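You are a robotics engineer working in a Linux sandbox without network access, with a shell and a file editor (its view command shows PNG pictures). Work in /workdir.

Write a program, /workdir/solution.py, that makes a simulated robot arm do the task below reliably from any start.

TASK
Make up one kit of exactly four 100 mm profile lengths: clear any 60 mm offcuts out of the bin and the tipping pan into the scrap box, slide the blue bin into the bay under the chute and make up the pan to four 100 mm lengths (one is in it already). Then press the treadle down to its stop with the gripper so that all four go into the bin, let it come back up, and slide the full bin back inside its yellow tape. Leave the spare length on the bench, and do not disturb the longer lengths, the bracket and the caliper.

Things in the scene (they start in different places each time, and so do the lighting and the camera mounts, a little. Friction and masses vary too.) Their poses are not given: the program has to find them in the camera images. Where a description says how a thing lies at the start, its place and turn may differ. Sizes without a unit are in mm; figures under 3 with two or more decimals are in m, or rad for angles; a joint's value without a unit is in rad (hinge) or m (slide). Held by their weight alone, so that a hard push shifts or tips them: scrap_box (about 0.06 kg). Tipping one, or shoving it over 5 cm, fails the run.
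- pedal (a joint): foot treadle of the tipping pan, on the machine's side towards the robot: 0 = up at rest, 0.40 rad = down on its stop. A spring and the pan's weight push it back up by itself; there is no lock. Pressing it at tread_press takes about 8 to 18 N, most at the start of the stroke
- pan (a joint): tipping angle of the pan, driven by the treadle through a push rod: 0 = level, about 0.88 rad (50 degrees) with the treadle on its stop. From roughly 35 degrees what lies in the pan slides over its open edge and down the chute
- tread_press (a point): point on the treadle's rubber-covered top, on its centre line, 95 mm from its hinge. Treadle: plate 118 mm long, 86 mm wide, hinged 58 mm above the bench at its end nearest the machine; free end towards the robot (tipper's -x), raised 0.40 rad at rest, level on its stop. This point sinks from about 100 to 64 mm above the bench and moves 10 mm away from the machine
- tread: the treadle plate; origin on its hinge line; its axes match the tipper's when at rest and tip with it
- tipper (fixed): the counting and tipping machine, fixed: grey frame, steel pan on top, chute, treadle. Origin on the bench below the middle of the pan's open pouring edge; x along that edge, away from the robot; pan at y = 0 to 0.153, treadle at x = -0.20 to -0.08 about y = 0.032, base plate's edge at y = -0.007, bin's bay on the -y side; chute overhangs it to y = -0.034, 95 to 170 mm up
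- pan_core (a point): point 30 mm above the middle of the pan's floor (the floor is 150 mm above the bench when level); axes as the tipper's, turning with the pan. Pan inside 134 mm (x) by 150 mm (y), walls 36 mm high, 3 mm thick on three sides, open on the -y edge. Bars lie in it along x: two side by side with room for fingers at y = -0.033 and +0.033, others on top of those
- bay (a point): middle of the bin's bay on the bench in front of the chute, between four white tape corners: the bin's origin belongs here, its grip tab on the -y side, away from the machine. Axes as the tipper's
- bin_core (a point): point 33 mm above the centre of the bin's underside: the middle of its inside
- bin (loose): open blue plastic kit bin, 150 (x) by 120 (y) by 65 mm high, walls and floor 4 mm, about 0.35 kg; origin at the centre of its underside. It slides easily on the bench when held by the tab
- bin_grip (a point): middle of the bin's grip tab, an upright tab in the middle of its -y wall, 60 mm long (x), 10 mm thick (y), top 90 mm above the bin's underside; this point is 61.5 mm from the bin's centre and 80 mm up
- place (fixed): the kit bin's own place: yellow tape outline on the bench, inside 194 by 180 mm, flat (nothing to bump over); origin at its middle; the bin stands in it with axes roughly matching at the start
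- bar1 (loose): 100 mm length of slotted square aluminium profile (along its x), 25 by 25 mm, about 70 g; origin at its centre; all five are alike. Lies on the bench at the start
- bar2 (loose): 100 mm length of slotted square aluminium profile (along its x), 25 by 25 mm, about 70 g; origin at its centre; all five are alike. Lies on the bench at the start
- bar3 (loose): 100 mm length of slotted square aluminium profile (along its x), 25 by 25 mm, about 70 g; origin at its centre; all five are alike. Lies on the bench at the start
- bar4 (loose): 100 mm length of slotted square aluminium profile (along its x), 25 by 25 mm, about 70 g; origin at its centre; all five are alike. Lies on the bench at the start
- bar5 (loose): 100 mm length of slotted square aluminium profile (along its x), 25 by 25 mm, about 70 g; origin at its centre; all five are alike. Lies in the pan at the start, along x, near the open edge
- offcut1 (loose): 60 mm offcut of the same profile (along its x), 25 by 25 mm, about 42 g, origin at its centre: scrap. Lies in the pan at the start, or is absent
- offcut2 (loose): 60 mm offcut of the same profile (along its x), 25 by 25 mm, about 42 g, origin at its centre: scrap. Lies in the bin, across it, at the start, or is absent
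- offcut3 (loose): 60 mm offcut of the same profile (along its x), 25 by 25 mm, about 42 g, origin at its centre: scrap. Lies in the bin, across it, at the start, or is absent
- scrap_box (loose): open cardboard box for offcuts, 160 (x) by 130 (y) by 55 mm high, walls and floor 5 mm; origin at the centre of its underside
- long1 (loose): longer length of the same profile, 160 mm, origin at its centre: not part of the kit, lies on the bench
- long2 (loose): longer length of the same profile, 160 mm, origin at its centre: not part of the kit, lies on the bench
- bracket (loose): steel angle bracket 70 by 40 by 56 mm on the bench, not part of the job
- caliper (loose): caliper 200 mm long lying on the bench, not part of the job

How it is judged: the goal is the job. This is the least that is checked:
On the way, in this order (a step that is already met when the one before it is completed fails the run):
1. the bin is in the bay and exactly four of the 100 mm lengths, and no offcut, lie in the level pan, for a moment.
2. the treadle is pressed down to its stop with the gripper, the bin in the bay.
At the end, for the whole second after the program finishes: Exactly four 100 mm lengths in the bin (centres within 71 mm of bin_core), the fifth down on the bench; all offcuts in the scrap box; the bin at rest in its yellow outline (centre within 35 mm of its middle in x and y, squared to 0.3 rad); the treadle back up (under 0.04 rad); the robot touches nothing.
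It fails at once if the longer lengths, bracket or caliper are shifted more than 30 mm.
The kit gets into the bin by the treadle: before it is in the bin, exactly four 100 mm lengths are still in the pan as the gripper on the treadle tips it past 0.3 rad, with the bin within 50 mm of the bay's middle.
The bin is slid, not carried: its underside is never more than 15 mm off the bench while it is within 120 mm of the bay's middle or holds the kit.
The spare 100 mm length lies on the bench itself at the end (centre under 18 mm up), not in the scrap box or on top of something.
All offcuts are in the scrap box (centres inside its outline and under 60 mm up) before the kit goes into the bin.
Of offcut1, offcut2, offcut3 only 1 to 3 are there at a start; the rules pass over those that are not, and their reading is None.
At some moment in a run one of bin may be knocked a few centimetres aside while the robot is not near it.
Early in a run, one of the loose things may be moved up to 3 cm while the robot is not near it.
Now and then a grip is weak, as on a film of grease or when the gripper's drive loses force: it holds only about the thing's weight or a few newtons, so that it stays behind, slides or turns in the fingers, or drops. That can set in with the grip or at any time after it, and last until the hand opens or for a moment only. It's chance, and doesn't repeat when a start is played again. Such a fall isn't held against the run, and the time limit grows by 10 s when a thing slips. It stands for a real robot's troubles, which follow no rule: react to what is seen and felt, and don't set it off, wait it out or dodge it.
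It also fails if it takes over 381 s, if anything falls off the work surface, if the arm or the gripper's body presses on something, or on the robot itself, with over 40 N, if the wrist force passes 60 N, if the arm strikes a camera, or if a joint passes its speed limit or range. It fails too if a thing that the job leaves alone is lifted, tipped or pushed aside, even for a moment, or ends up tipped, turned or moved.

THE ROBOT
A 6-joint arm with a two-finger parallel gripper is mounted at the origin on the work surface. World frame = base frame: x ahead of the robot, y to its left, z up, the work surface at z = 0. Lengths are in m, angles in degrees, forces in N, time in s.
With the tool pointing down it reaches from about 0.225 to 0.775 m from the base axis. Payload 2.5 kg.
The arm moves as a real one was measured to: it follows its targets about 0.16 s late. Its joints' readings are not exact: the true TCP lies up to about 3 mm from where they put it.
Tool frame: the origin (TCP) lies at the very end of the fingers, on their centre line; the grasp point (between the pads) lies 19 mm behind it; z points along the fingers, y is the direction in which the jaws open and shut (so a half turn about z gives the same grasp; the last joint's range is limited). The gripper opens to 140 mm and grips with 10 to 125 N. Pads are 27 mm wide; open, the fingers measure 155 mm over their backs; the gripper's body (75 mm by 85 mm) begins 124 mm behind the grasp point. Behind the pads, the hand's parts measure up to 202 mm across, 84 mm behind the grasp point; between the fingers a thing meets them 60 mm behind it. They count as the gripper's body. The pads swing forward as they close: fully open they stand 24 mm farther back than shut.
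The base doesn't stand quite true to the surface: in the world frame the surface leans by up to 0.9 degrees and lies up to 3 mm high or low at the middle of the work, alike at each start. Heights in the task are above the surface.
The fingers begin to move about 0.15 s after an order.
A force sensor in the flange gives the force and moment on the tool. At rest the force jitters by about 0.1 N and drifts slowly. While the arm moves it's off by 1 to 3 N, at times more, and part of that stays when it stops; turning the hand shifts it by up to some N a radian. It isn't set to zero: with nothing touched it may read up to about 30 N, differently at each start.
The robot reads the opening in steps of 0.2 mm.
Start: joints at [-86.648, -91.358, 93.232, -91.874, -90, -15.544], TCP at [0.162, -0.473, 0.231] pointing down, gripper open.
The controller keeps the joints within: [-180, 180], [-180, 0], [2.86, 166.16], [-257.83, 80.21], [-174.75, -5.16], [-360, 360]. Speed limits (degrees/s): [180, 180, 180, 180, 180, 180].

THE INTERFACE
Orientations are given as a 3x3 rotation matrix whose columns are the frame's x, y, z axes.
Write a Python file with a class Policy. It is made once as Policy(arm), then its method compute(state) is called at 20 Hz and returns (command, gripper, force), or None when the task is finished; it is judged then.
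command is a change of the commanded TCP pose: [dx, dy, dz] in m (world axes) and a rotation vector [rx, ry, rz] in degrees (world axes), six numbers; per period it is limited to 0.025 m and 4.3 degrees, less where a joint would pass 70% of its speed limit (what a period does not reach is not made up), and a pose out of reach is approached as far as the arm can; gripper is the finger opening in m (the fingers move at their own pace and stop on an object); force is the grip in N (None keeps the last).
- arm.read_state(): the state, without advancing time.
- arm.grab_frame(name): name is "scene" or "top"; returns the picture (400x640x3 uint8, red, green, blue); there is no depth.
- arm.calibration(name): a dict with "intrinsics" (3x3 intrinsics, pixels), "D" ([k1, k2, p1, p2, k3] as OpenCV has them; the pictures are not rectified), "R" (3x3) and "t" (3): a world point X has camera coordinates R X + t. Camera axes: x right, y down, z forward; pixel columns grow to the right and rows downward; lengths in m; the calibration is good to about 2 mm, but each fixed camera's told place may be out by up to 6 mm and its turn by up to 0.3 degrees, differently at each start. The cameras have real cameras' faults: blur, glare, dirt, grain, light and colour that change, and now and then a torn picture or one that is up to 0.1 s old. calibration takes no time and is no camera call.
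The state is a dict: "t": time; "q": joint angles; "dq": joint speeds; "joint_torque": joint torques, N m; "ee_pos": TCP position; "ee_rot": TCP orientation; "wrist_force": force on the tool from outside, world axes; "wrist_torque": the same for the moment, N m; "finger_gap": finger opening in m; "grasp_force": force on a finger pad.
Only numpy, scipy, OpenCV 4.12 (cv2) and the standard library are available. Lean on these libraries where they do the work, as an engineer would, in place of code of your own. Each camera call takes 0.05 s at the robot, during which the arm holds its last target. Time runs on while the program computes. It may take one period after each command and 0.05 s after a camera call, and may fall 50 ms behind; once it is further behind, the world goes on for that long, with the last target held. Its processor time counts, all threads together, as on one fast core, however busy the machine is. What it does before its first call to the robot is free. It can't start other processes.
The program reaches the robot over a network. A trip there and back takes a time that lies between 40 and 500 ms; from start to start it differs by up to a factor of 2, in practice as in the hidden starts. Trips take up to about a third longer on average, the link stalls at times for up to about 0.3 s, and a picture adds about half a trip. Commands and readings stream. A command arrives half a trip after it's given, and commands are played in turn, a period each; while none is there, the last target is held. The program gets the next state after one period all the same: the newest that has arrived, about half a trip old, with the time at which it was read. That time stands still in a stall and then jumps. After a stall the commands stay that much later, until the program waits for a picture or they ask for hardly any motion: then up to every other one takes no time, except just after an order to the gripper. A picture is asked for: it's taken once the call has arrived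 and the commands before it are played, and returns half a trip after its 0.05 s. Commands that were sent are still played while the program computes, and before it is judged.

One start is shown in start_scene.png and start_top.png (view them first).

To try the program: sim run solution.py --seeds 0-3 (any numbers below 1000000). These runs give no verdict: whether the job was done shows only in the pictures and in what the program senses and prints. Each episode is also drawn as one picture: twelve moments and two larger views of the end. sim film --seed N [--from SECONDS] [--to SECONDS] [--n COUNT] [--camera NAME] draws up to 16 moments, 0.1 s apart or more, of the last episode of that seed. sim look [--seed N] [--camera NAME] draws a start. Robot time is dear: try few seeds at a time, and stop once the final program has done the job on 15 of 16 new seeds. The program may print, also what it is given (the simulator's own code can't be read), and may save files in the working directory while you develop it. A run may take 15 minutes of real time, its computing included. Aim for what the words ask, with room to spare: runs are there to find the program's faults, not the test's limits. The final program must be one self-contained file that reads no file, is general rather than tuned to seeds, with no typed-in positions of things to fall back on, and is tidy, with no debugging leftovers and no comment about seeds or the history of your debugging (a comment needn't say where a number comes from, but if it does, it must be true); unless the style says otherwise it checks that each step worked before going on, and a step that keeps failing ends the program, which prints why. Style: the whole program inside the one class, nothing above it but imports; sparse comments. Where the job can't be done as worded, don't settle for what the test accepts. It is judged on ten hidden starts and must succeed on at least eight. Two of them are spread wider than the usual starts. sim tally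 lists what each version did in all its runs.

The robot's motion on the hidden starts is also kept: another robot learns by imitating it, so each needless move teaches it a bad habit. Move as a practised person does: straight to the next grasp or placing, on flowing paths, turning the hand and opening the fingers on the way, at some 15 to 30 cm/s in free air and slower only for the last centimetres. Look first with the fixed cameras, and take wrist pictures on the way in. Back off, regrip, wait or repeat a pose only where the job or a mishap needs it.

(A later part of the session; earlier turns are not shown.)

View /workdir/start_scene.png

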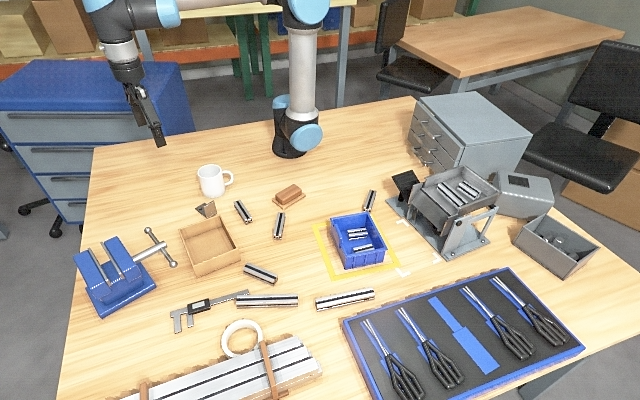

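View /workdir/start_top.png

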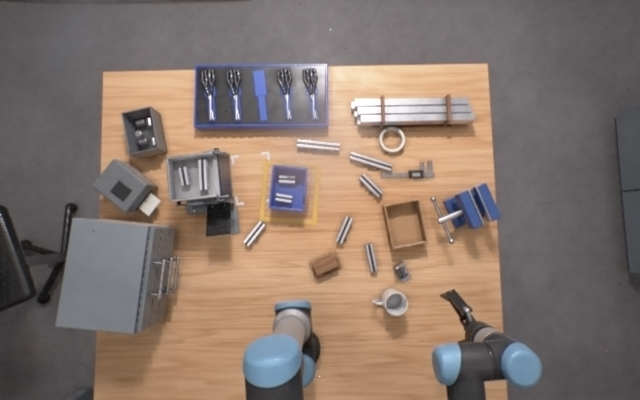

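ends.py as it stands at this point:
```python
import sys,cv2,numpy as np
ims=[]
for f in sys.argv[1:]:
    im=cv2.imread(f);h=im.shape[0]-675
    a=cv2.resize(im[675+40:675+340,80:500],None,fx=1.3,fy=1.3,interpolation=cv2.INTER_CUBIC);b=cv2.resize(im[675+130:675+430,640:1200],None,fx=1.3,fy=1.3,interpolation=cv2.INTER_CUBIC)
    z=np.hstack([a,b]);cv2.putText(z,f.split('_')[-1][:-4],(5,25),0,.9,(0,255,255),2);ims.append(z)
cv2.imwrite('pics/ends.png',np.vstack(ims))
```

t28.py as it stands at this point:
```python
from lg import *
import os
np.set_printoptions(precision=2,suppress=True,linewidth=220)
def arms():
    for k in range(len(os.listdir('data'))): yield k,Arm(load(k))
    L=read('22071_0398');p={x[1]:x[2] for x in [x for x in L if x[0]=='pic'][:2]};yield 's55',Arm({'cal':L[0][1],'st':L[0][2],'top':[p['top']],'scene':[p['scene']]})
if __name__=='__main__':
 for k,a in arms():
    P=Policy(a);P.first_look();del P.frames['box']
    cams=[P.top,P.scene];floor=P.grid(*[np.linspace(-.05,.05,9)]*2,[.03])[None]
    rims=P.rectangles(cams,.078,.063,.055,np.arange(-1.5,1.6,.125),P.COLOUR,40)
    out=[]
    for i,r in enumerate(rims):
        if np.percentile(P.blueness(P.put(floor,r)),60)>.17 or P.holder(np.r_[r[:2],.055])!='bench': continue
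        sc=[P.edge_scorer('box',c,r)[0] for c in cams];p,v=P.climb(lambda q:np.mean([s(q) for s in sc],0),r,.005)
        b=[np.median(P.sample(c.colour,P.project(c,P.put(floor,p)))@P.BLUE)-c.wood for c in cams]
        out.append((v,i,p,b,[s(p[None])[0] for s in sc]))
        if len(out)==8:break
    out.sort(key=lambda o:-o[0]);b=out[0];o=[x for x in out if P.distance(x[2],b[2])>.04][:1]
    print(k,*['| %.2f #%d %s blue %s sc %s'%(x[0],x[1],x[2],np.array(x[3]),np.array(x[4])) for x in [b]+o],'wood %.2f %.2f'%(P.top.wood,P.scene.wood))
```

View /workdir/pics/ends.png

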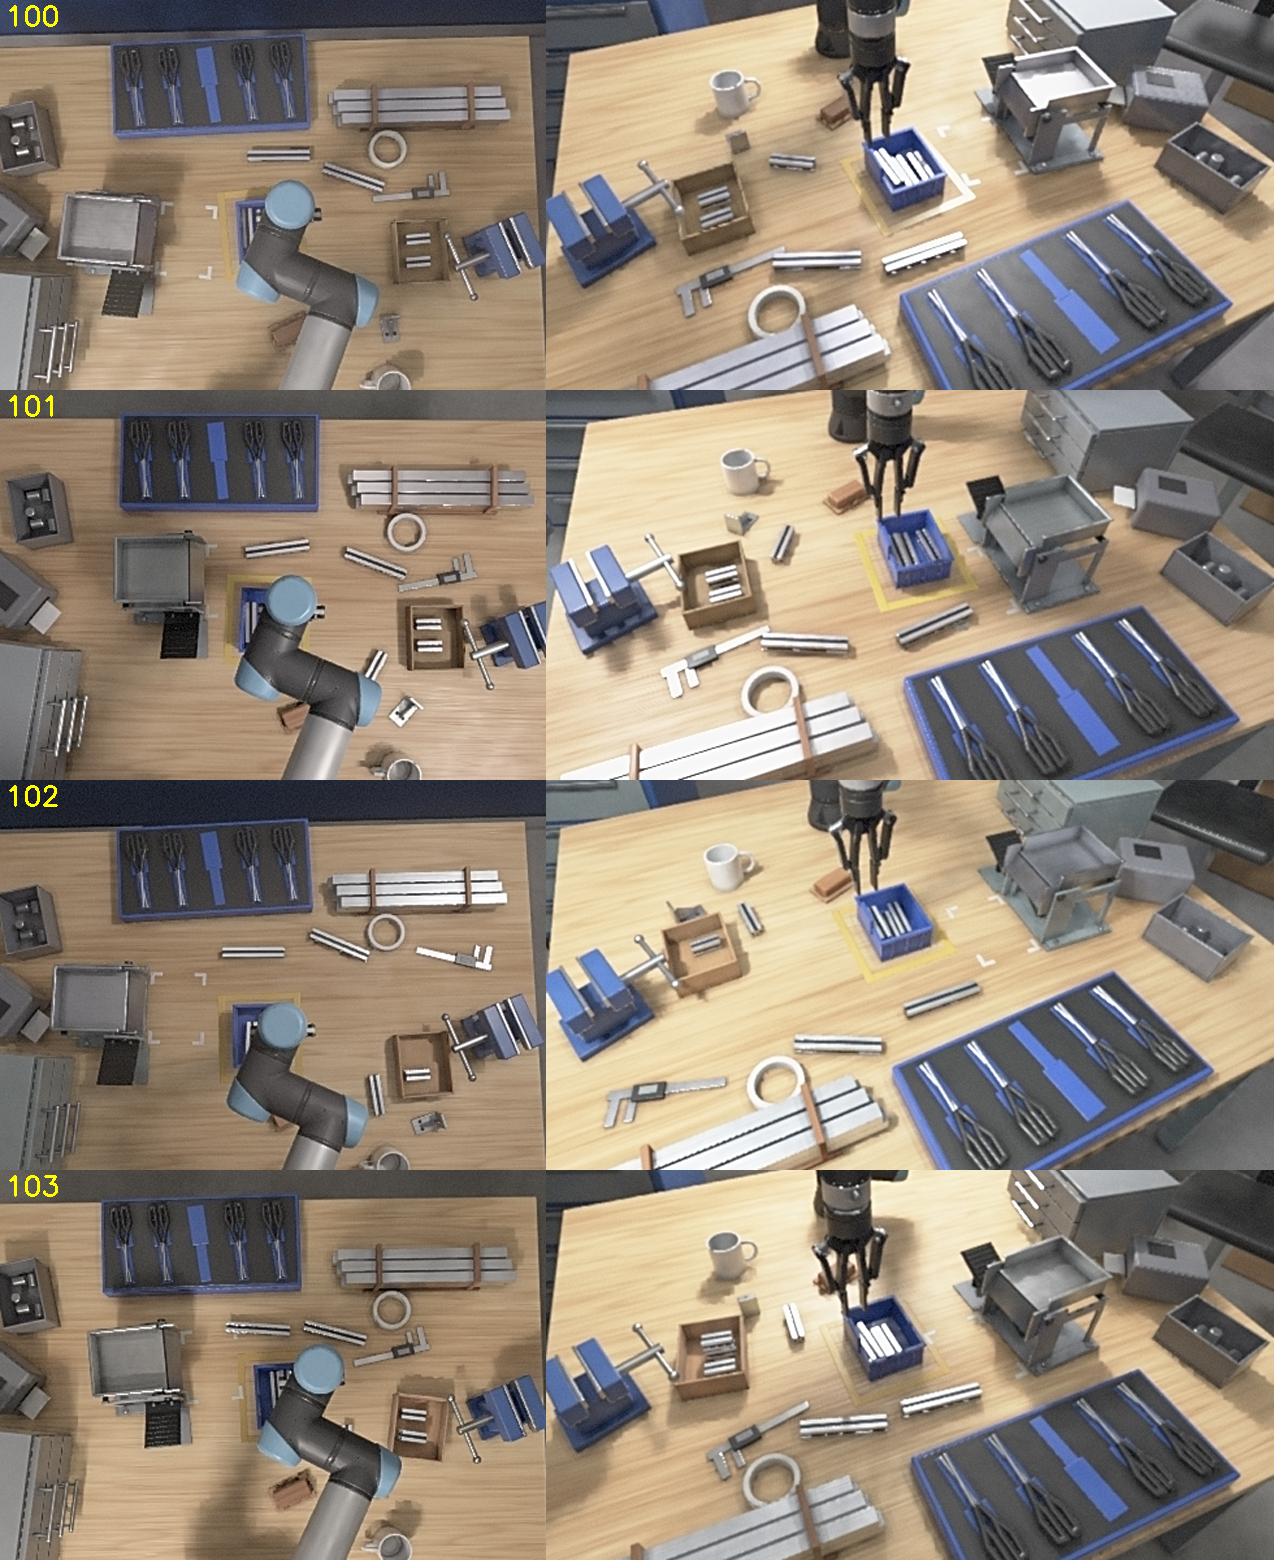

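```bash
cd /workdir && sim run solution.py --seeds 104-107 | tee -a runs.txt | tee last.txt; python3 ends.py $(grep -o '/workdir/pics/film[^ ]*png' last.txt)
```

View /workdir/pics/ends.png

```text
seed 104: stopped at 27.86 s: the force at the wrist passed 60 N (27.86 s, 2.2 s of it while the program computed)
  peaks (forces smoothed over 0.04 s; joint_speed as a share of its limit): {'wrist_N': 62.94, 'joint_speed': 0.35}
seed 105: ran (76.44 s, 1.83 s of it while the program computed)
  peaks (forces smoothed over 0.04 s; joint_speed as a share of its limit): {'wrist_N': 31.19, 'joint_speed': 0.28}
  printed:
    51.4 s: the bin was moved out of the bay
    Done: the kit is in the bin and the bin is in its place.
seed 106: ran (92.36 s, 2.31 s of it while the program computed)
  peaks (forces smoothed over 0.04 s; joint_speed as a share of its limit): {'wrist_N': 33.89, 'joint_speed': 0.35}
  printed:
    19.1 s: the piece slipped out of the fingers
    Done: the kit is in the bin and the bin is in its place.
seed 107: ran (86.43 s, 1.7 s of it while the program computed)
  peaks (forces smoothed over 0.04 s; joint_speed as a share of its limit): {'wrist_N': 26.44, 'joint_speed': 0.37}
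  printed:
    Done: the kit is in the bin and the bin is in its place.
seed 104 drawn, picture: /workdir/pics/film_140_104.png
seed 105 drawn, picture: /workdir/pics/film_140_105.png
seed 106 drawn, picture: /workdir/pics/film_140_106.png
seed 107 drawn, picture: /workdir/pics/film_140_107.png
4 run
```

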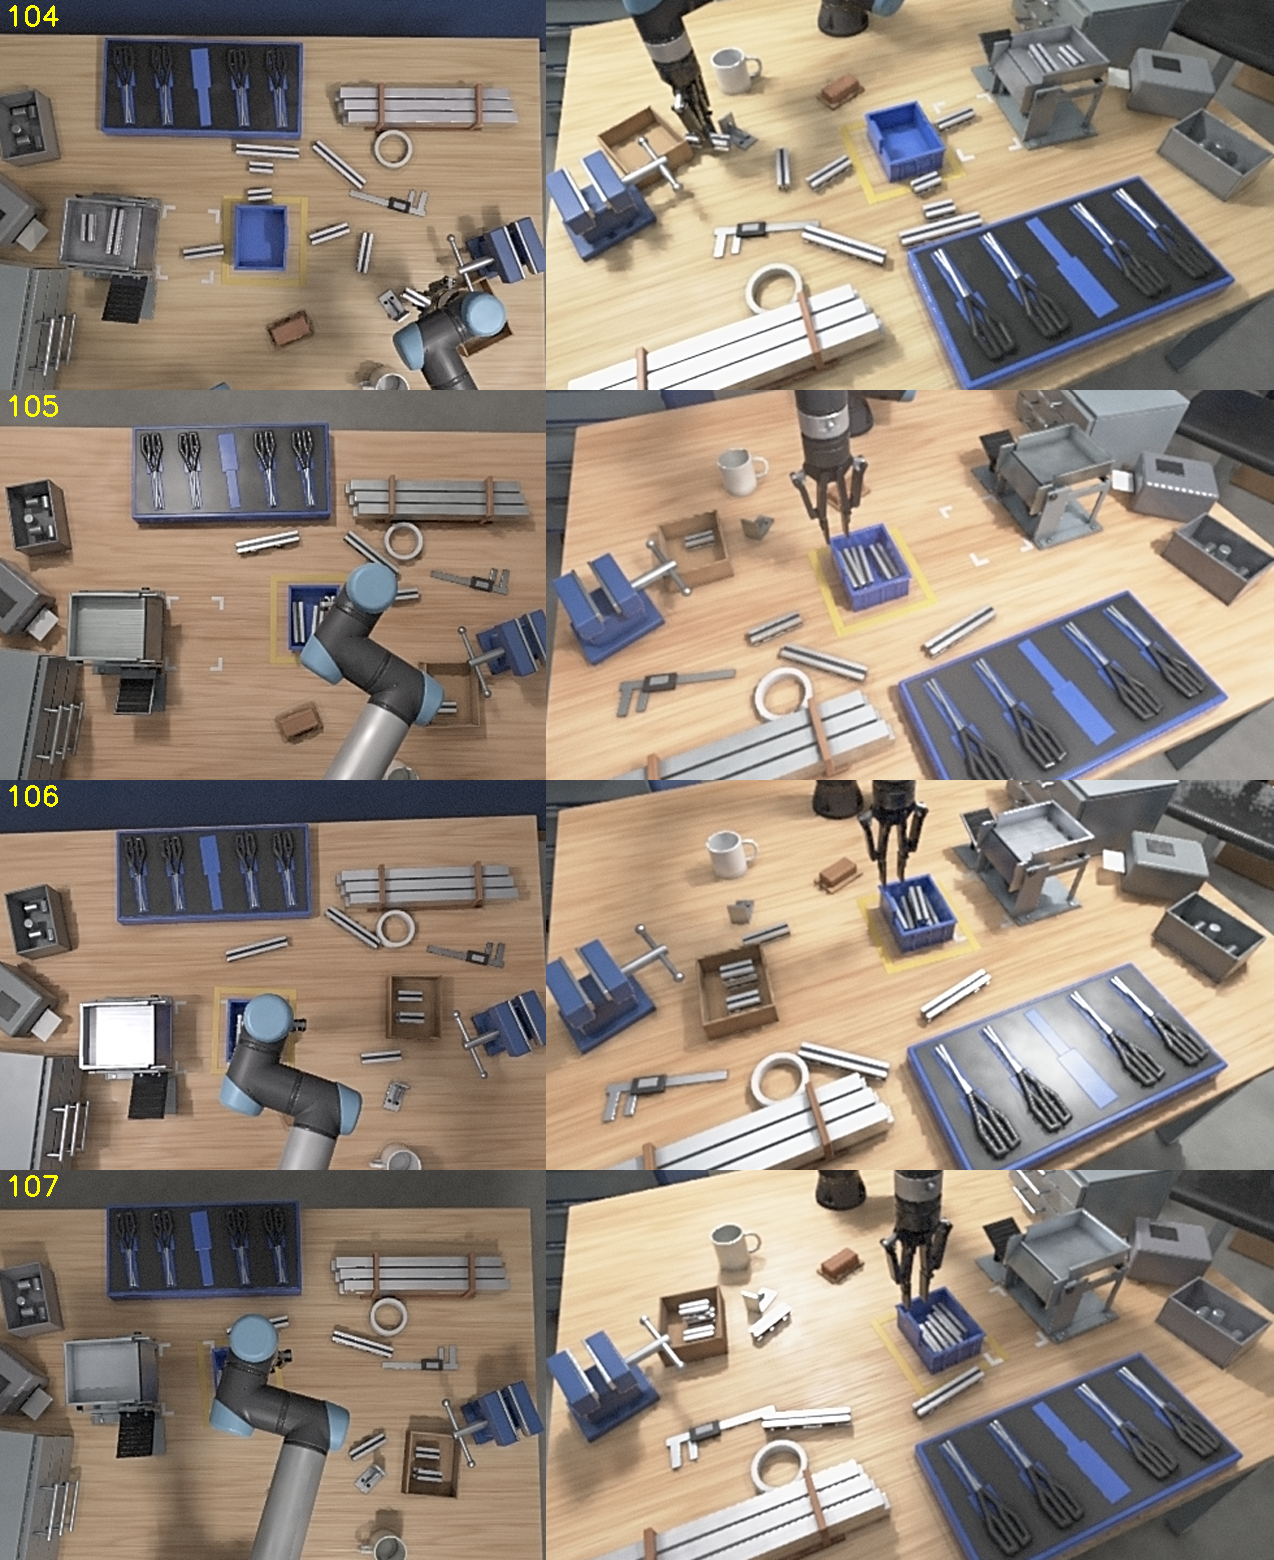

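```bash
cd /workdir && ls *.py; cat grab.py 2>/dev/null; sed -n 1,40p t1.py; ls data | wc -l
```

View /workdir/pics/film_140_104.png

```text
a.py
cap.py
crop.py
dev.py
devdrop.py
drop.py
e20.py
e21.py
e22.py
e23.py
e24.py
e25.py
e26.py
e27.py
e28.py
e29.py
e30.py
e31.py
e32.py
e33.py
e34.py
e35.py
e36.py
e37.py
e38.py
e39.py
ed.py
ends.py
err.py
exp1.py
exp2.py
exp3.py
exp4.py
grab.py
keep_v13.py
keep_v14.py
keep_v15.py
lg.py
p1.py
p2.py
p3.py
see.py
solution.py
t1.py
t20.py
t21.py
t22.py
t23.py
t24.py
t25.py
t26.py
t27.py
t28.py
t29.py
t30.py
t31.py
t32.py
t33.py
t34.py
t35.py
t36.py
tail.py
v.py
import numpy as np, pickle, time, os
class Policy:
    def __init__(s, arm):
        s.arm=arm
        d={'cal':{n:arm.calibration(n) for n in('scene','top')},'st':arm.read_state(),'top':[],'scene':[]}
        for i in range(1):
            for n in('top','scene'):
                d[n].append(arm.grab_frame(n))
        k=int(abs(d["cal"]["top"]["t"][0])*1e8%1e5)+100
        pickle.dump(d,open('/workdir/data/%d.pkl'%k,'wb'))
        if k==0: print(d['cal'],d['st'])
    def compute(s,st): return None
import sys,time,importlib
from v import *
from solution import Policy
class Arm:
    def __init__(s,d,i=0): s.d=d;s.i=i
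    def read_state(s): return s.d['st']
    def calibration(s,n): return s.d['cal'][n]
    def grab_frame(s,n): return s.d[n][s.i]
def draw(P,cam,im,k=3):
    z=cv2.resize(im,None,fx=k,fy=k,interpolation=cv2.INTER_CUBIC)
    def seg(E,col):
        for a,b in ((P.project(cam,E)+.5)*k-.5).round().astype(int): cv2.line(z,tuple(map(int,a)),tuple(map(int,b)),col,1)
    for t in('tipper','bin','box'):
        p=P.frames[t]; seg(P.put(P.outline(t,cam,p),p),(255,0,0))
    seg(P.put(P.edges(P.rectangle(.097,.09,0)),P.frames['place']),(0,255,0))
    for p in P.parts: seg(P.put(P.edges(P.rectangle(p.length/2,.0125,p.z)),p.pose),{.06:(255,0,255),.1:(0,255,0),.16:(0,255,255)}[p.length])
    if hasattr(cam,'clear'): z[cv2.Canny(cv2.resize((cam.clear*255).astype(np.uint8),None,fx=k,fy=k),50,100)>0]=(255,255,0)
    return z
if __name__=='__main__':
  ims=[];ims2=[];ks=range(int(sys.argv[1]),int(sys.argv[2]))
  for k in ks:
    d=load(k);P=Policy(Arm(d));t=time.time()
    P.first_look();t1=time.time();P.look();t2=time.time();P.next_step();t3=time.time()
    print(k,np.round([t1-t,t2-t1,t3-t2],2),' '.join('%s%d%s'%(p.where[:3],p.length*1000,'^'*(p.z>P.FLOOR[p.where]+.03)) for p in sorted(P.parts,key=lambda p:(p.length,p.where))),{a:round(float(b),2) for a,b in P.top.usual.items()},{a:round(float(b),2) for a,b in P.scene.usual.items()})
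    print('   ',[(p.where,round(g.offset[0]*1e3),round(g.opening*1e3),round(g.room*1e3),g.way[0][2]) for p in P.parts if p.length<.15 for g in [P.plan_grasp(p)]])
    #a=P.best_fit('bin',[P.top],[P.frames['bin']],0);b=P.best_fit('bin',[P.scene],[P.frames['bin']],0);print('    bin scene-top',(P.relative(a,b)*1e3).round(1),[round(float(P.scene_score(p.pose,p.z,p.length,0)),1) for p in P.parts])
    ims.append(draw(P,P.top,d['top'][0],2)[220:620,250:1000]);ims2.append(draw(P,P.scene,d['scene'][0],2)[260:660,270:1020])
  cv2.imwrite('pics/a.png',grid(ims,3));cv2.imwrite('pics/b.png',grid(ims2,3))
68
```

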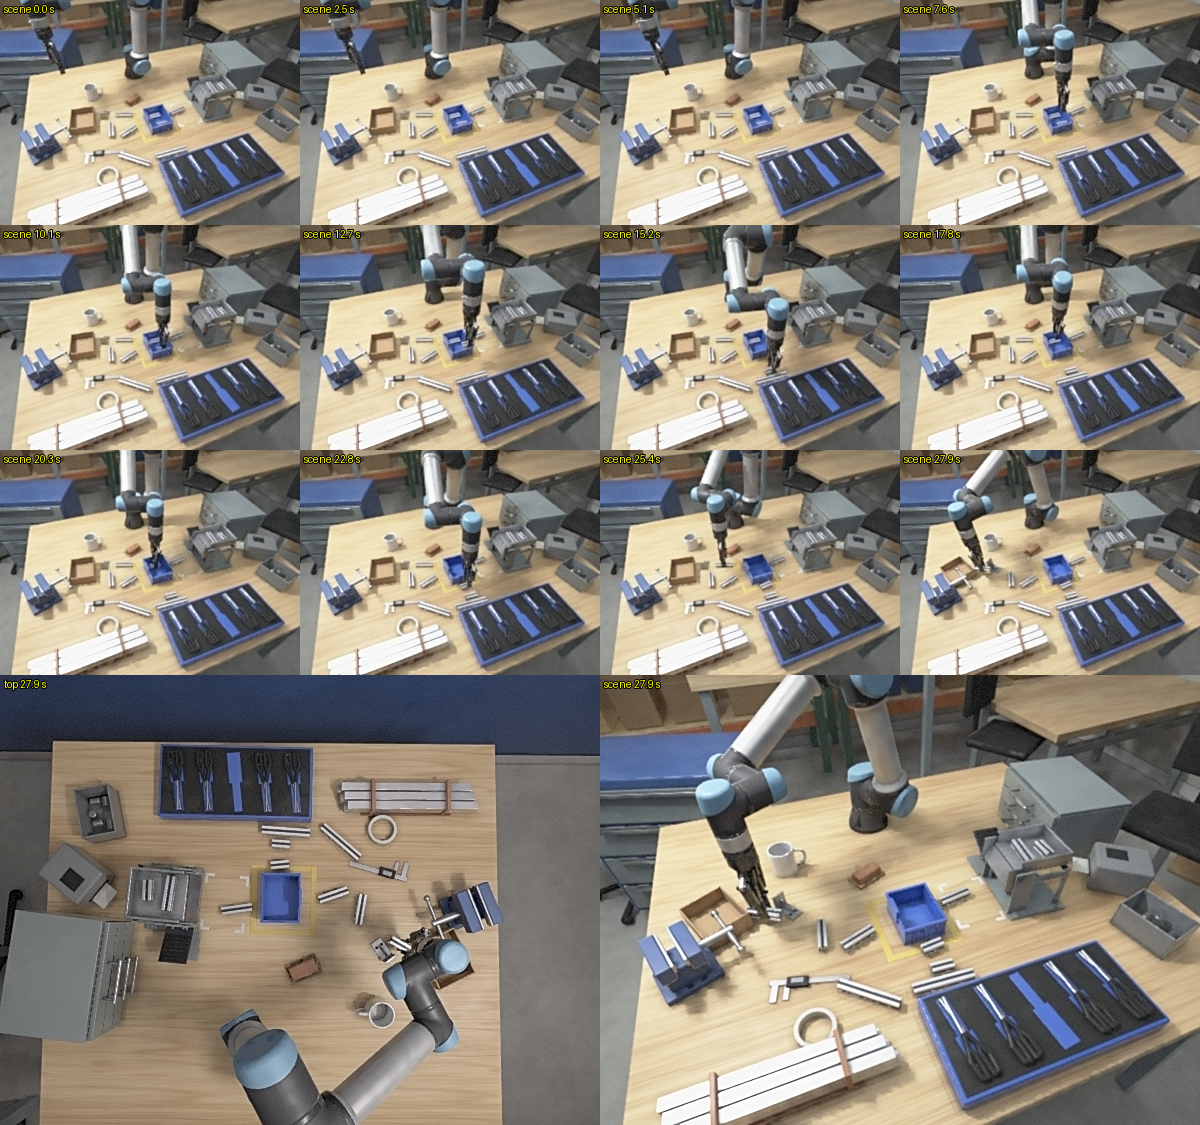

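```bash
cd /workdir && export OPENBLAS_NUM_THREADS=1 && sed 's/range(1)/range(3)/' grab.py > grab3.py && sim run grab3.py --seeds 104 | head -3; f=$(ls -t data | head -1); mv data/$f data/68.pkl; cat > t37.py <<'EOF'
from t28 import *
d=load(68);ims=[]
for i in range(3):
    P=Policy(Arm(d,i));P.first_look();print(P.frames['box'],[(p.where,p.length,p.covered) for p in P.parts])
    if i==0: ims=[draw(P,P.top,d['top'][0],3)[300:960,380:1560],draw(P,P.scene,d['scene'][0],3)[330:990,380:1560]]
    del P.frames['box']
    cams, inside = [P.top, P.scene], P.grid(*[np.linspace(-0.05, 0.05, 9)] * 2, [0.03])[None]
    blue=lambda pose:[np.median(P.blueness(cam, P.put(inside, pose))) for cam in cams]
    rims=P.rectangles(cams, 0.078, 0.063, 0.055, np.arange(-1.5, 1.6, 0.125), P.COLOUR, 80);n=0
    for j,r in enumerate(rims):
        b=blue(r);ok=sum(b)<.08 and P.holder(np.r_[r[:2],.055])=='bench';n+=ok
        if ok and n<12 or P.distance(r,[.42,-.45])<.06:
            sc=[P.edge_scorer('box',c,r)[0] for c in cams];p,v=P.climb(lambda q:np.mean([s(q) for s in sc],0),r,.005)
            print('  ',j,ok,r,np.array(b),p,round(v,2),np.array([s(p[None])[0] for s in sc]),np.array(blue(p)))
cv2.imwrite('pics/a.png',grid(ims,1))
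EOF
python3 t37.py
```

View /workdir/pics/a.png

```text
seed 104: ran (3.67 s)
  peaks (forces smoothed over 0.04 s; joint_speed as a share of its limit): {'wrist_N': 0.03, 'joint_speed': 0.0}
1 run
[ 0.67 -0.04 -0.04] [('bin', 0.06, False), ('bench', 0.1, False), ('bin', 0.06, False), ('bench', 0.1, False), ('box', 0.16, False), ('bench', 0.1, False), ('bench', 0.16, False), ('bench', 0.1, False)]
   0 False [ 0.39 -0.42 -0.12] [-0.07 -0.05] [ 0.39 -0.42 -0.09] 1.67 [1.45 1.88] [-0.07 -0.04]
   5 True [ 0.18 -0.65 -1.  ] [ 0.04 -0.03] [ 0.19 -0.64 -0.97] 0.34 [0.32 0.35] [ 0.04 -0.03]
   14 False [ 0.44 -0.43 -0.12] [-0.04 -0.08] [ 0.44 -0.43 -0.12] 1.08 [0.91 1.26] [-0.05 -0.07]
   18 True [ 0.53 -0.37  1.5 ] [-0.01 -0.01] [ 0.53 -0.37  1.47] 0.98 [0.8  1.17] [-0.01 -0.  ]
   21 True [ 0.71 -0.46  1.25] [-0.05  0.07] [ 0.71 -0.45  1.31] 0.59 [0.41 0.77] [-0.04  0.06]
   29 True [ 0.27 -0.68 -0.88] [ 0.03 -0.01] [ 0.27 -0.68 -0.85] 0.35 [0.16 0.53] [ 0.03 -0.01]
   31 True [ 0.59 -0.42  1.25] [-0.    0.02] [ 0.59 -0.42  1.25] 0.79 [0.45 1.13] [-0.01  0.02]
   37 False [ 0.39 -0.48  0.62] [-0.06 -0.05] [ 0.4  -0.47  0.5 ] 0.87 [0.61 1.13] [-0.07 -0.05]
   39 False [ 0.4  -0.5   0.62] [ 0.03 -0.01] [ 0.41 -0.51  0.51] 0.67 [0.62 0.73] [0.06 0.03]
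   44 True [ 0.3  -0.42  0.5 ] [-0.06 -0.19] [ 0.31 -0.44  0.39] 0.52 [0.4  0.63] [-0.07 -0.22]
   45 True [ 0.13 -0.61  0.  ] [ 0.04 -0.04] [ 0.14 -0.63  0.04] 0.4 [0.59 0.21] [ 0.04 -0.04]
   52 True [ 0.67 -0.04  0.  ] [-0.06 -0.05] [ 0.67 -0.04 -0.04] 0.94 [0.67 1.21] [-0.06 -0.05]
   57 True [ 0.28 -0.39  0.5 ] [ 0.04 -0.02] [ 0.28 -0.39  0.48] 0.51 [0.49 0.52] [ 0.04 -0.03]
   61 False [ 0.37 -0.44 -1.25] [-0.07 -0.06] [ 0.37 -0.46 -1.14] 1.01 [0.78 1.24] [-0.07 -0.05]
   65 True [ 0.58 -0.37 -1.5 ] [0. 0.] [ 0.59 -0.37 -1.58] 0.76 [0.31 1.21] [0.   0.01]
   73 True [ 0.24 -0.39 -1.5 ] [ 0.05 -0.  ] [ 0.25 -0.4  -1.47] 0.7 [0.45 0.94] [ 0.05 -0.01]
[ 0.67 -0.04 -0.03] [('bin', 0.06, False), ('bench', 0.1, False), ('bin', 0.06, False), ('bench', 0.1, False), ('bench', 0.1, False), ('box', 0.16, False), ('bench', 0.16, False), ('bench', 0.1, False)]
   0 False [ 0.38 -0.42 -0.12] [-0.07 -0.05] [ 0.38 -0.42 -0.12] 1.83 [1.61 2.05] [-0.07 -0.05]
   4 True [ 0.18 -0.65 -1.  ] [ 0.04 -0.04] [ 0.19 -0.64 -1.07] 0.4 [0.36 0.45] [ 0.04 -0.03]
   15 False [ 0.44 -0.43 -0.12] [-0.04 -0.09] [ 0.44 -0.43 -0.13] 1.18 [0.91 1.45] [-0.06 -0.09]
   20 True [ 0.53 -0.37  1.5 ] [-0. -0.] [ 0.53 -0.36  1.43] 0.97 [0.87 1.07] [-0.   -0.01]
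   26 True [ 0.27 -0.68 -0.88] [ 0.03 -0.02] [ 0.27 -0.68 -0.79] 0.37 [0.19 0.54] [ 0.03 -0.01]
   27 False [ 0.37 -0.44  1.5 ] [-0.07 -0.07] [ 0.37 -0.43  1.48] 0.99 [0.84 1.14] [-0.07 -0.08]
   31 True [ 0.71 -0.46  1.25] [-0.05  0.07] [ 0.71 -0.45  1.3 ] 0.58 [0.4  0.76] [-0.05  0.06]
   34 True [ 0.3  -0.42  0.5 ] [-0.06 -0.26] [ 0.31 -0.43  0.4 ] 0.53 [0.38 0.68] [-0.07 -0.21]
   36 True [ 0.59 -0.42  1.25] [-0.01  0.02] [ 0.58 -0.42  1.21] 0.74 [0.46 1.03] [-0.01  0.01]
   37 False [ 0.38 -0.47  0.62] [-0.06 -0.05] [ 0.39 -0.47  0.48] 0.88 [0.67 1.09] [-0.06 -0.05]
   42 True [ 0.12 -0.61  0.  ] [ 0.04 -0.04] [ 0.14 -0.63  0.03] 0.44 [0.65 0.22] [ 0.04 -0.04]
   46 True [ 0.67 -0.03  0.  ] [-0.06 -0.05] [ 0.67 -0.03 -0.04] 0.94 [0.67 1.2 ] [-0.06 -0.05]
   48 False [ 0.4  -0.44  1.5 ] [-0.07 -0.06] [ 0.4  -0.43  1.52] 1.0 [0.78 1.22] [-0.06 -0.06]
   50 False [ 0.4  -0.49  0.62] [-0.03  0.  ] [ 0.41 -0.5   0.5 ] 0.71 [0.68 0.74] [0.05 0.02]
   52 False [ 0.41 -0.51  0.62] [0.07 0.02] [ 0.41 -0.5   0.5 ] 0.7 [0.67 0.74] [0.05 0.02]
   58 False [ 0.44 -0.4  -0.12] [-0.05 -0.06] [ 0.44 -0.39 -0.08] 1.03 [0.71 1.35] [-0.06 -0.06]
   66 True [ 0.29 -0.39  0.5 ] [ 0.04 -0.04] [ 0.29 -0.39  0.56] 0.52 [0.44 0.6 ] [ 0.04 -0.04]
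   72 True [ 0.65 -0.01  0.  ] [-0.06 -0.05] [ 0.65 -0.02 -0.04] 1.09 [1.02 1.17] [-0.06 -0.05]
   76 True [ 0.83 -0.17 -0.38] [0.01 0.04] [ 0.84 -0.18 -0.31] 0.77 [0.68 0.86] [0.01 0.03]
[ 0.67 -0.03 -0.04] [('bin', 0.06, False), ('bench', 0.1, False), ('bin', 0.06, False), ('bench', 0.1, False), ('bench', 0.1, False), ('box', 0.16, False), ('bench', 0.16, False), ('bench', 0.1, False)]
   0 False [ 0.38 -0.42 -0.12] [-0.06 -0.05] [ 0.38 -0.42 -0.12] 1.83 [1.62 2.05] [-0.07 -0.05]
   4 True [ 0.18 -0.65 -1.  ] [ 0.04 -0.03] [ 0.19 -0.64 -1.07] 0.4 [0.33 0.47] [ 0.04 -0.03]
   15 False [ 0.44 -0.43 -0.12] [-0.04 -0.08] [ 0.44 -0.43 -0.11] 1.19 [0.9  1.48] [-0.06 -0.09]
   19 True [ 0.53 -0.37  1.5 ] [-0.01 -0.  ] [ 0.53 -0.36  1.43] 0.98 [0.87 1.08] [-0.   -0.01]
   25 True [ 0.27 -0.68 -0.88] [ 0.03 -0.01] [ 0.27 -0.68 -0.79] 0.38 [0.19 0.57] [ 0.03 -0.01]
   26 False [ 0.37 -0.44  1.5 ] [-0.07 -0.06] [ 0.37 -0.43  1.45] 1.0 [0.82 1.19] [-0.08 -0.08]
   31 True [ 0.71 -0.46  1.25] [-0.05  0.07] [ 0.71 -0.45  1.3 ] 0.59 [0.41 0.76] [-0.05  0.06]
   33 True [ 0.59 -0.42  1.25] [-0.01  0.02] [ 0.58 -0.42  1.21] 0.76 [0.46 1.05] [-0.    0.01]
   34 True [ 0.3  -0.42  0.5 ] [-0.06 -0.26] [ 0.31 -0.43  0.39] 0.53 [0.39 0.66] [-0.07 -0.22]
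   40 True [ 0.12 -0.61  0.  ] [ 0.04 -0.04] [ 0.14 -0.63  0.07] 0.43 [0.64 0.22] [ 0.04 -0.04]
   45 False [ 0.38 -0.47  0.62] [-0.06 -0.05] [ 0.39 -0.46  0.48] 0.87 [0.67 1.07] [-0.06 -0.05]
   47 True [ 0.67 -0.03  0.  ] [-0.06 -0.05] [ 0.67 -0.03 -0.04] 0.95 [0.67 1.22] [-0.06 -0.05]
   48 False [ 0.4  -0.49  0.62] [-0.03 -0.  ] [ 0.41 -0.5   0.49] 0.7 [0.68 0.72] [0.06 0.02]
   50 False [ 0.4  -0.44  1.5 ] [-0.07 -0.05] [ 0.41 -0.43  1.56] 1.0 [0.81 1.19] [-0.06 -0.06]
   58 False [ 0.44 -0.4  -0.12] [-0.06 -0.05] [ 0.44 -0.39 -0.04] 1.03 [0.72 1.35] [-0.06 -0.05]
   66 True [ 0.29 -0.39  0.5 ] [ 0.04 -0.04] [ 0.29 -0.39  0.52] 0.51 [0.44 0.58] [ 0.03 -0.04]
   78 True [ 0.65 -0.01  0.  ] [-0.06 -0.05] [ 0.65 -0.02 -0.04] 1.09 [1.02 1.17] [-0.06 -0.05]
```

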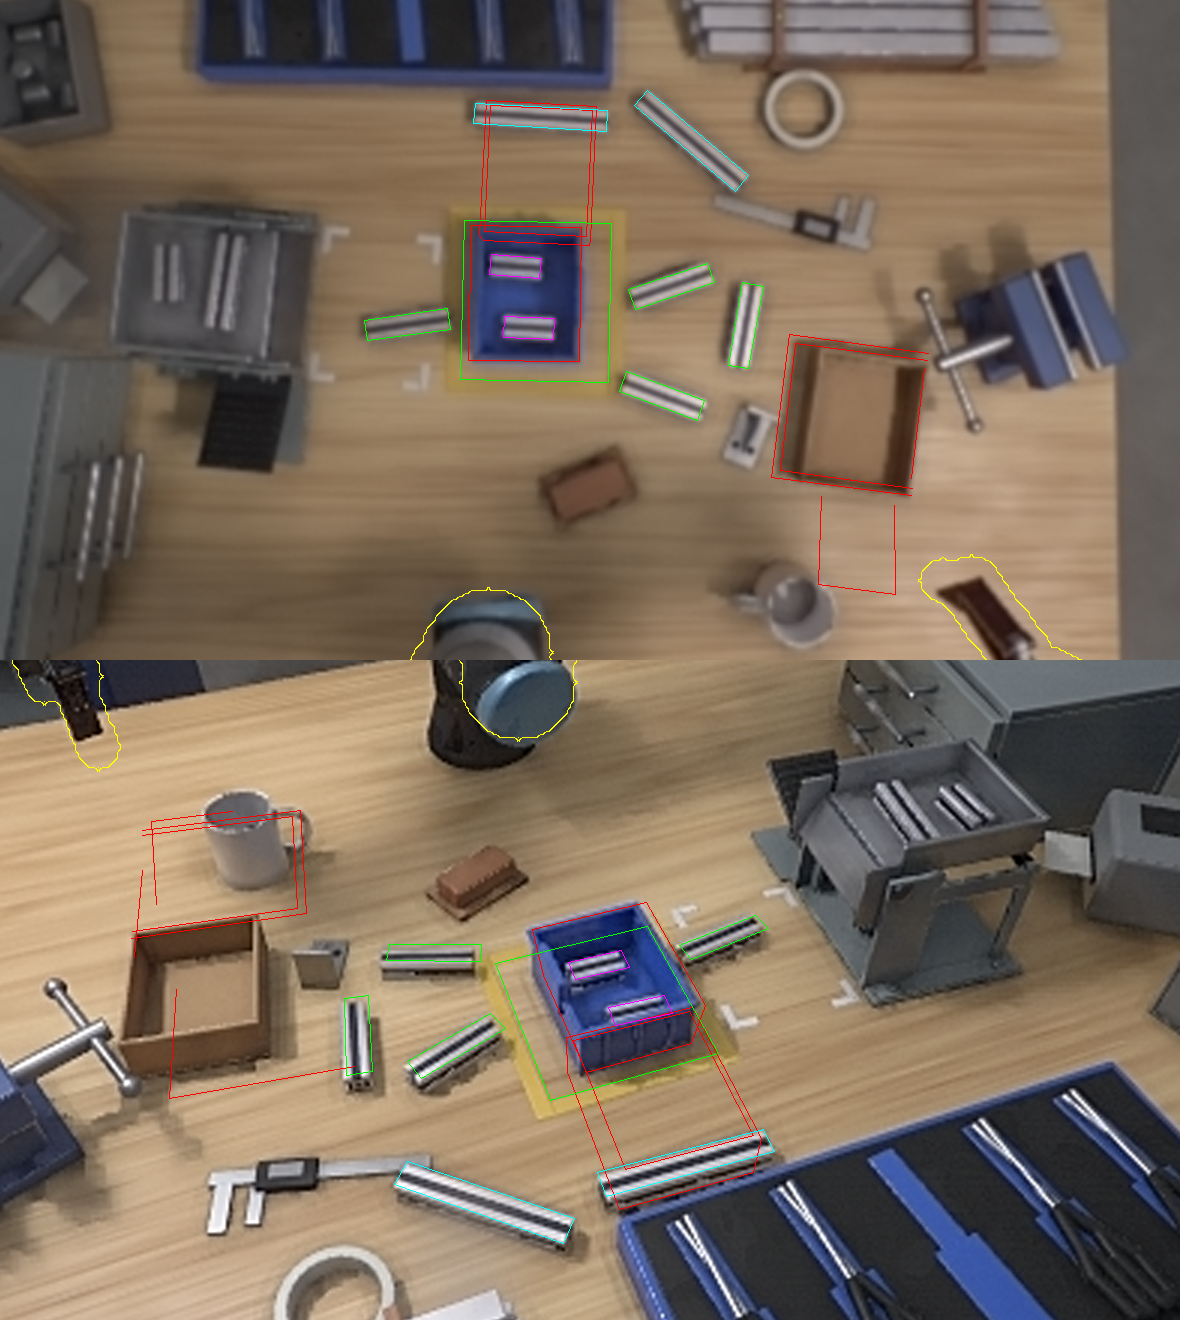

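```bash
cd /workdir && export OPENBLAS_NUM_THREADS=1 && cat > t38.py <<'EOF'
from t28 import *
for k,a in arms():
    P=Policy(a);P.photograph('top','scene');t=time.time()
    rims=P.rectangles([P.top],.071,.077,.187,np.arange(-.6,.61,.1),P.COLOUR,30);out=[]
    inside=P.grid(*[np.linspace(-.05,.05,9)]*2,[.17])[None]
    for i,r in enumerate(rims):
        g=P.compose(r,[0,-.077,0]);p,v=P.climb(P.edge_scorer('tipper',P.top,g)[0],g,.005)
        q,w=P.climb(P.edge_scorer('tipper',P.scene,p)[0],p,.005)
        b=[np.median(P.blueness(c,P.put(inside,r))) for c in (P.top,P.scene)]
        out.append((v,w,i,p,np.array(b)))
    best=max(out,key=lambda o:o[0]+o[1]+min(o[4].min(),.2)*3);rest=[o for o in out if P.distance(o[3],best[3])>.02]
    r1=max(rest,key=lambda o:o[0]);r2=max(rest,key=lambda o:o[0]+o[1]);r3=max([o for o in rest if o[4].min()>.1],key=lambda o:o[0]+o[1])
    print(k,*['| %.2f %.2f #%d %s %s'%(o[0],o[1],o[2],o[3][:2],o[4]) for o in (best,r1,r3)])
EOF
python3 t38.py
```

```text
0 | 2.05 2.44 #0 [0.51 0.25] [0.38 0.4 ] | 1.47 1.66 #4 [0.5  0.22] [0.38 0.4 ] | 1.37 1.80 #2 [0.51 0.3 ] [0.38 0.4 ]
1 | 2.00 2.40 #0 [0.55 0.22] [0.43 0.36] | 1.56 1.82 #5 [0.55 0.18] [0.42 0.36] | 1.56 1.82 #5 [0.55 0.18] [0.42 0.36]
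2 | 1.89 2.18 #0 [0.58 0.2 ] [0.38 0.43] | 1.43 1.71 #1 [0.58 0.16] [0.38 0.42] | 1.43 1.71 #1 [0.58 0.16] [0.38 0.42]
3 | 2.17 2.38 #0 [0.56 0.26] [0.42 0.48] | 1.48 2.00 #15 [0.53 0.27] [0.42 0.49] | 1.48 2.00 #15 [0.53 0.27] [0.42 0.49]
4 | 1.79 1.97 #0 [0.59 0.21] [0.44 0.39] | 1.22 1.11 #27 [0.59 0.17] [0.44 0.38] | 1.22 1.11 #27 [0.59 0.17] [0.44 0.38]
5 | 2.07 2.66 #0 [0.54 0.26] [0.29 0.42] | 1.48 1.97 #6 [0.54 0.23] [0.33 0.42] | 1.48 1.97 #6 [0.54 0.23] [0.33 0.42]
6 | 1.93 2.23 #1 [0.53 0.26] [0.41 0.35] | 1.43 1.41 #0 [0.53 0.2 ] [0.4  0.34] | 1.43 1.41 #0 [0.53 0.2 ] [0.4  0.34]
7 | 1.78 1.79 #0 [0.62 0.19] [0.45 0.46] | 1.32 1.22 #1 [0.61 0.15] [0.44 0.46] | 1.32 1.22 #1 [0.61 0.15] [0.44 0.46]
8 | 1.82 1.91 #3 [0.64 0.17] [0.45 0.44] | 1.26 1.50 #20 [ 0.66 -0.14] [-0.01  0.83] | 0.64 0.94 #10 [0.52 0.55] [0.36 0.4 ]
9 | 1.72 2.37 #0 [0.65 0.16] [0.29 0.45] | 1.16 1.23 #3 [ 0.6  -0.25] [0.88 0.04] | 1.07 0.78 #20 [0.85 0.06] [0.41 0.38]
10 | 2.02 2.36 #0 [0.53 0.18] [0.48 0.4 ] | 1.24 2.32 #23 [0.55 0.18] [0.48 0.38] | 1.24 2.32 #23 [0.55 0.18] [0.48 0.38]
11 | 1.43 2.06 #0 [0.54 0.25] [0.24 0.47] | 0.78 0.61 #25 [0.76 0.4 ] [0.14 0.42] | 0.62 0.92 #16 [0.43 0.21] [0.24 0.22]
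12 | 1.85 1.61 #0 [0.6  0.25] [0.37 0.4 ] | 1.41 1.45 #16 [0.54 0.25] [0.38 0.41] | 1.41 1.45 #16 [0.54 0.25] [0.38 0.41]
13 | 1.75 1.70 #0 [0.57 0.27] [0.39 0.48] | 1.30 1.32 #1 [0.57 0.22] [0.39 0.47] | 1.30 1.32 #1 [0.57 0.22] [0.39 0.47]
14 | 2.04 2.31 #0 [0.61 0.25] [0.39 0.34] | 1.39 1.94 #6 [0.61 0.27] [0.39 0.35] | 1.39 1.94 #6 [0.61 0.27] [0.39 0.35]
15 | 1.89 1.52 #1 [0.57 0.21] [0.42 0.34] | 1.34 1.22 #6 [0.57 0.17] [0.41 0.34] | 1.34 1.22 #6 [0.57 0.17] [0.41 0.34]
16 | 1.85 2.19 #1 [0.62 0.26] [0.36 0.34] | 1.48 1.55 #4 [0.61 0.21] [0.36 0.32] | 1.48 1.55 #4 [0.61 0.21] [0.36 0.32]
17 | 1.94 2.02 #1 [0.48 0.26] [0.43 0.45] | 1.43 1.38 #2 [0.48 0.22] [0.42 0.46] | 1.18 1.89 #16 [0.48 0.28] [0.43 0.47]
18 | 1.87 2.11 #1 [0.55 0.23] [0.41 0.44] | 1.24 1.58 #10 [0.55 0.19] [0.41 0.44] | 1.24 1.58 #10 [0.55 0.19] [0.41 0.44]
19 | 1.84 1.57 #0 [0.54 0.23] [0.41 0.27] | 1.50 1.31 #2 [0.53 0.18] [0.41 0.27] | 1.50 1.31 #2 [0.53 0.18] [0.41 0.27]
20 | 1.84 2.04 #0 [0.55 0.25] [0.4  0.48] | 1.42 2.04 #1 [0.55 0.27] [0.39 0.48] | 1.42 2.04 #1 [0.55 0.27] [0.39 0.48]
21 | 1.71 1.71 #1 [0.62 0.21] [0.43 0.49] | 1.28 0.69 #26 [0.84 0.01] [0.53 0.13] | 1.19 1.61 #0 [0.61 0.16] [0.43 0.48]
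22 | 2.17 2.53 #0 [0.62 0.18] [0.42 0.46] | 1.50 2.17 #18 [0.62 0.15] [0.41 0.45] | 1.50 2.17 #18 [0.62 0.15] [0.41 0.45]
23 | 1.76 1.39 #0 [0.56 0.23] [0.4  0.45] | 1.16 0.89 #10 [ 0.7  -0.43] [ 0.1  -0.02] | 1.05 0.88 #5 [0.55 0.19] [0.4  0.45]
24 | 1.83 2.26 #0 [0.57 0.24] [0.43 0.42] | 1.32 1.40 #8 [0.57 0.21] [0.42 0.42] | 1.32 1.40 #8 [0.57 0.21] [0.42 0.42]
25 | 1.88 1.67 #0 [0.56 0.27] [0.38 0.46] | 1.43 1.31 #2 [0.55 0.22] [0.37 0.46] | 1.43 1.31 #2 [0.55 0.22] [0.37 0.46]
26 | 1.78 1.72 #0 [0.59 0.24] [0.44 0.37] | 1.32 1.42 #1 [0.6 0.2] [0.44 0.36] | 1.32 1.42 #1 [0.6 0.2] [0.44 0.36]
27 | 2.13 1.99 #0 [0.57 0.26] [0.43 0.4 ] | 1.55 1.51 #1 [0.57 0.21] [0.43 0.4 ] | 1.55 1.51 #1 [0.57 0.21] [0.43 0.4 ]
28 | 2.01 1.65 #3 [0.49 0.25] [0.41 0.43] | 1.29 1.08 #9 [ 0.7  -0.43] [ 0.06 -0.03] | 1.28 1.33 #12 [ 0.76 -0.29] [0.26 0.22]
29 | 1.79 2.07 #0 [0.59 0.26] [0.38 0.4 ] | 1.34 1.38 #1 [0.59 0.21] [0.38 0.39] | 1.34 1.38 #1 [0.59 0.21] [0.38 0.39]
30 | 1.56 2.47 #0 [0.61 0.21] [0.23 0.37] | 0.96 0.93 #2 [ 0.59 -0.22] [0.66 0.12] | 0.87 1.23 #23 [0.39 0.33] [0.15 0.25]
31 | 2.13 2.53 #1 [0.54 0.26] [0.42 0.39] | 1.60 1.84 #4 [0.53 0.21] [0.42 0.37] | 1.60 1.84 #4 [0.53 0.21] [0.42 0.37]
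32 | 1.95 1.74 #0 [0.53 0.25] [0.44 0.5 ] | 1.23 0.82 #1 [ 0.39 -0.48] [-0.07  0.  ] | 1.09 1.23 #7 [0.52 0.3 ] [0.43 0.5 ]
33 | 1.81 2.11 #0 [0.56 0.22] [0.39 0.35] | 1.35 1.48 #1 [0.56 0.17] [0.38 0.35] | 1.35 1.48 #1 [0.56 0.17] [0.38 0.35]
34 | 1.65 1.70 #0 [0.57 0.27] [0.43 0.52] | 1.15 1.34 #1 [0.57 0.22] [0.43 0.52] | 1.15 1.34 #1 [0.57 0.22] [0.43 0.52]
35 | 1.54 2.70 #2 [0.65 0.21] [0.35 0.46] | 1.25 1.61 #24 [0.64 0.1 ] [0.13 0.44] | 1.00 2.07 #16 [0.65 0.25] [0.3  0.45]
36 | 1.53 1.65 #3 [0.49 0.26] [0.36 0.48] | 1.20 1.22 #1 [0.47 0.22] [0.36 0.48] | 1.20 1.22 #1 [0.47 0.22] [0.36 0.48]
37 | 2.21 2.41 #0 [0.55 0.24] [0.38 0.38] | 1.51 1.62 #6 [0.55 0.19] [0.38 0.36] | 1.39 2.08 #25 [0.56 0.27] [0.36 0.39]
38 | 1.88 1.41 #0 [0.58 0.19] [0.43 0.38] | 1.29 0.88 #3 [ 0.47 -0.14] [ 1.08 -0.05] | 1.16 1.11 #17 [0.58 0.16] [0.43 0.38]
39 | 1.86 1.61 #0 [0.59 0.31] [0.38 0.47] | 1.21 0.61 #1 [ 0.56 -0.58] [0.02 0.08] | 0.89 0.91 #17 [0.58 0.23] [0.37 0.46]
40 | 2.00 1.52 #0 [0.5  0.26] [0.43 0.48] | 1.33 1.20 #1 [0.5  0.21] [0.43 0.49] | 1.33 1.20 #1 [0.5  0.21] [0.43 0.49]
41 | 1.92 2.41 #1 [0.63 0.2 ] [0.4  0.36] | 1.30 1.49 #20 [0.64 0.14] [0.41 0.36] | 1.30 1.49 #20 [0.64 0.14] [0.41 0.36]
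42 | 2.22 2.21 #0 [0.53 0.27] [0.43 0.33] | 1.74 1.62 #2 [0.54 0.22] [0.43 0.33] | 1.44 2.05 #14 [0.53 0.3 ] [0.43 0.34]
43 | 1.76 1.95 #0 [0.6  0.26] [0.33 0.42] | 1.01 0.62 #4 [0.75 0.39] [0.22 0.36] | 0.81 1.16 #27 [0.66 0.27] [0.32 0.41]
44 | 1.95 2.09 #0 [0.55 0.18] [0.45 0.42] | 1.47 1.28 #2 [0.55 0.15] [0.45 0.41] | 1.47 1.28 #2 [0.55 0.15] [0.45 0.41]
45 | 2.12 2.21 #0 [0.53 0.26] [0.41 0.43] | 1.62 1.81 #2 [0.53 0.21] [0.41 0.42] | 1.62 1.81 #2 [0.53 0.21] [0.41 0.42]
46 | 1.87 2.19 #0 [0.6  0.18] [0.4  0.49] | 1.39 1.70 #2 [0.59 0.12] [0.41 0.48] | 1.39 1.70 #2 [0.59 0.12] [0.41 0.48]
47 | 1.71 2.29 #0 [0.61 0.1 ] [0.36 0.42] | 1.16 1.35 #7 [ 0.61 -0.06] [0.65 0.39] | 1.08 1.62 #2 [0.62 0.06] [0.36 0.42]
48 | 1.92 1.74 #3 [0.59 0.15] [0.4  0.41] | 1.37 0.93 #0 [ 0.55 -0.38] [-0.09  0.01] | 1.36 1.48 #7 [0.59 0.1 ] [0.4  0.41]
49 | 2.23 2.44 #0 [0.52 0.23] [0.44 0.28] | 1.67 1.63 #4 [0.52 0.19] [0.44 0.28] | 1.67 1.63 #4 [0.52 0.19] [0.44 0.28]
50 | 2.04 1.83 #0 [0.55 0.16] [0.4  0.44] | 1.36 1.27 #1 [ 0.57 -0.24] [ 0.94 -0.03] | 1.27 1.16 #24 [0.56 0.13] [0.41 0.44]
51 | 1.86 1.91 #4 [0.62 0.15] [0.46 0.51] | 1.36 0.90 #3 [ 0.6  -0.14] [0.5  0.06] | 1.26 1.53 #16 [0.61 0.11] [0.46 0.51]
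52 | 2.01 2.35 #2 [0.59 0.28] [0.36 0.44] | 1.52 1.53 #1 [0.59 0.23] [0.35 0.44] | 1.52 1.53 #1 [0.59 0.23] [0.35 0.44]
53 | 2.15 2.51 #0 [0.53 0.23] [0.39 0.34] | 1.65 1.81 #1 [0.53 0.18] [0.39 0.34] | 1.65 1.81 #1 [0.53 0.18] [0.39 0.34]
54 | 2.21 2.57 #0 [0.51 0.24] [0.37 0.34] | 1.61 1.69 #1 [0.51 0.19] [0.37 0.33] | 1.61 1.69 #1 [0.51 0.19] [0.37 0.33]
55 | 1.86 2.00 #0 [0.53 0.19] [0.26 0.22] | 1.31 2.00 #4 [0.53 0.21] [0.26 0.22] | 1.31 2.00 #4 [0.53 0.21] [0.26 0.22]
56 | 1.79 2.18 #0 [0.49 0.24] [0.4  0.42] | 1.34 1.55 #10 [0.48 0.19] [0.4  0.42] | 1.34 1.55 #10 [0.48 0.19] [0.4  0.42]
57 | 1.68 2.01 #0 [0.58 0.12] [0.41 0.46] | 1.41 1.71 #1 [0.58 0.09] [0.42 0.46] | 1.41 1.71 #1 [0.58 0.09] [0.42 0.46]
58 | 1.85 1.86 #0 [0.55 0.16] [0.42 0.39] | 1.26 1.09 #7 [0.56 0.12] [0.42 0.39] | 1.12 1.47 #8 [0.59 0.16] [0.41 0.38]
59 | 1.76 1.84 #2 [0.62 0.23] [0.42 0.48] | 1.19 0.92 #19 [ 0.58 -0.6 ] [0.04 0.13] | 1.11 1.09 #20 [0.62 0.2 ] [0.42 0.47]
60 | 1.95 2.14 #0 [0.6  0.28] [0.4  0.37] | 1.22 1.13 #20 [0.59 0.23] [0.4  0.37] | 0.99 1.39 #8 [0.49 0.3 ] [0.35 0.35]
61 | 1.67 1.92 #0 [0.54 0.19] [0.44 0.5 ] | 1.46 1.68 #1 [0.53 0.14] [0.44 0.49] | 1.46 1.68 #1 [0.53 0.14] [0.44 0.49]
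62 | 1.93 1.70 #2 [0.55 0.26] [0.46 0.43] | 1.28 0.95 #26 [ 0.53 -0.33] [ 0.01 -0.06] | 1.21 1.28 #14 [0.55 0.2 ] [0.44 0.42]
63 | 1.99 2.45 #0 [0.57 0.22] [0.33 0.27] | 1.42 1.47 #28 [0.57 0.19] [0.33 0.25] | 1.42 1.47 #28 [0.57 0.19] [0.33 0.25]
64 | 1.73 2.18 #2 [0.56 0.24] [0.43 0.41] | 1.22 1.15 #29 [0.55 0.2 ] [0.43 0.4 ] | 1.22 1.15 #29 [0.55 0.2 ] [0.43 0.4 ]
65 | 2.10 2.33 #0 [0.61 0.16] [0.42 0.38] | 1.61 1.78 #1 [0.6  0.11] [0.42 0.38] | 1.61 1.78 #1 [0.6  0.11] [0.42 0.38]
66 | 1.99 1.69 #0 [0.57 0.17] [0.39 0.32] | 1.28 0.84 #3 [ 0.41 -0.48] [-0.06  0.05] | 1.28 1.16 #4 [0.56 0.06] [0.22 0.32]
67 | 1.79 1.79 #0 [0.65 0.18] [0.43 0.43] | 1.40 1.48 #4 [0.65 0.14] [0.42 0.44] | 1.40 1.48 #4 [0.65 0.14] [0.42 0.44]
68 | 1.69 1.94 #19 [0.52 0.25] [0.39 0.45] | 1.26 0.94 #1 [ 0.38 -0.45] [-0.07 -0.  ] | 1.19 1.50 #9 [0.51 0.21] [0.39 0.44]
s55 | 2.15 2.51 #0 [0.53 0.23] [0.39 0.34] | 1.65 1.81 #1 [0.53 0.18] [0.39 0.34] | 1.65 1.81 #1 [0.53 0.18] [0.39 0.34]
```

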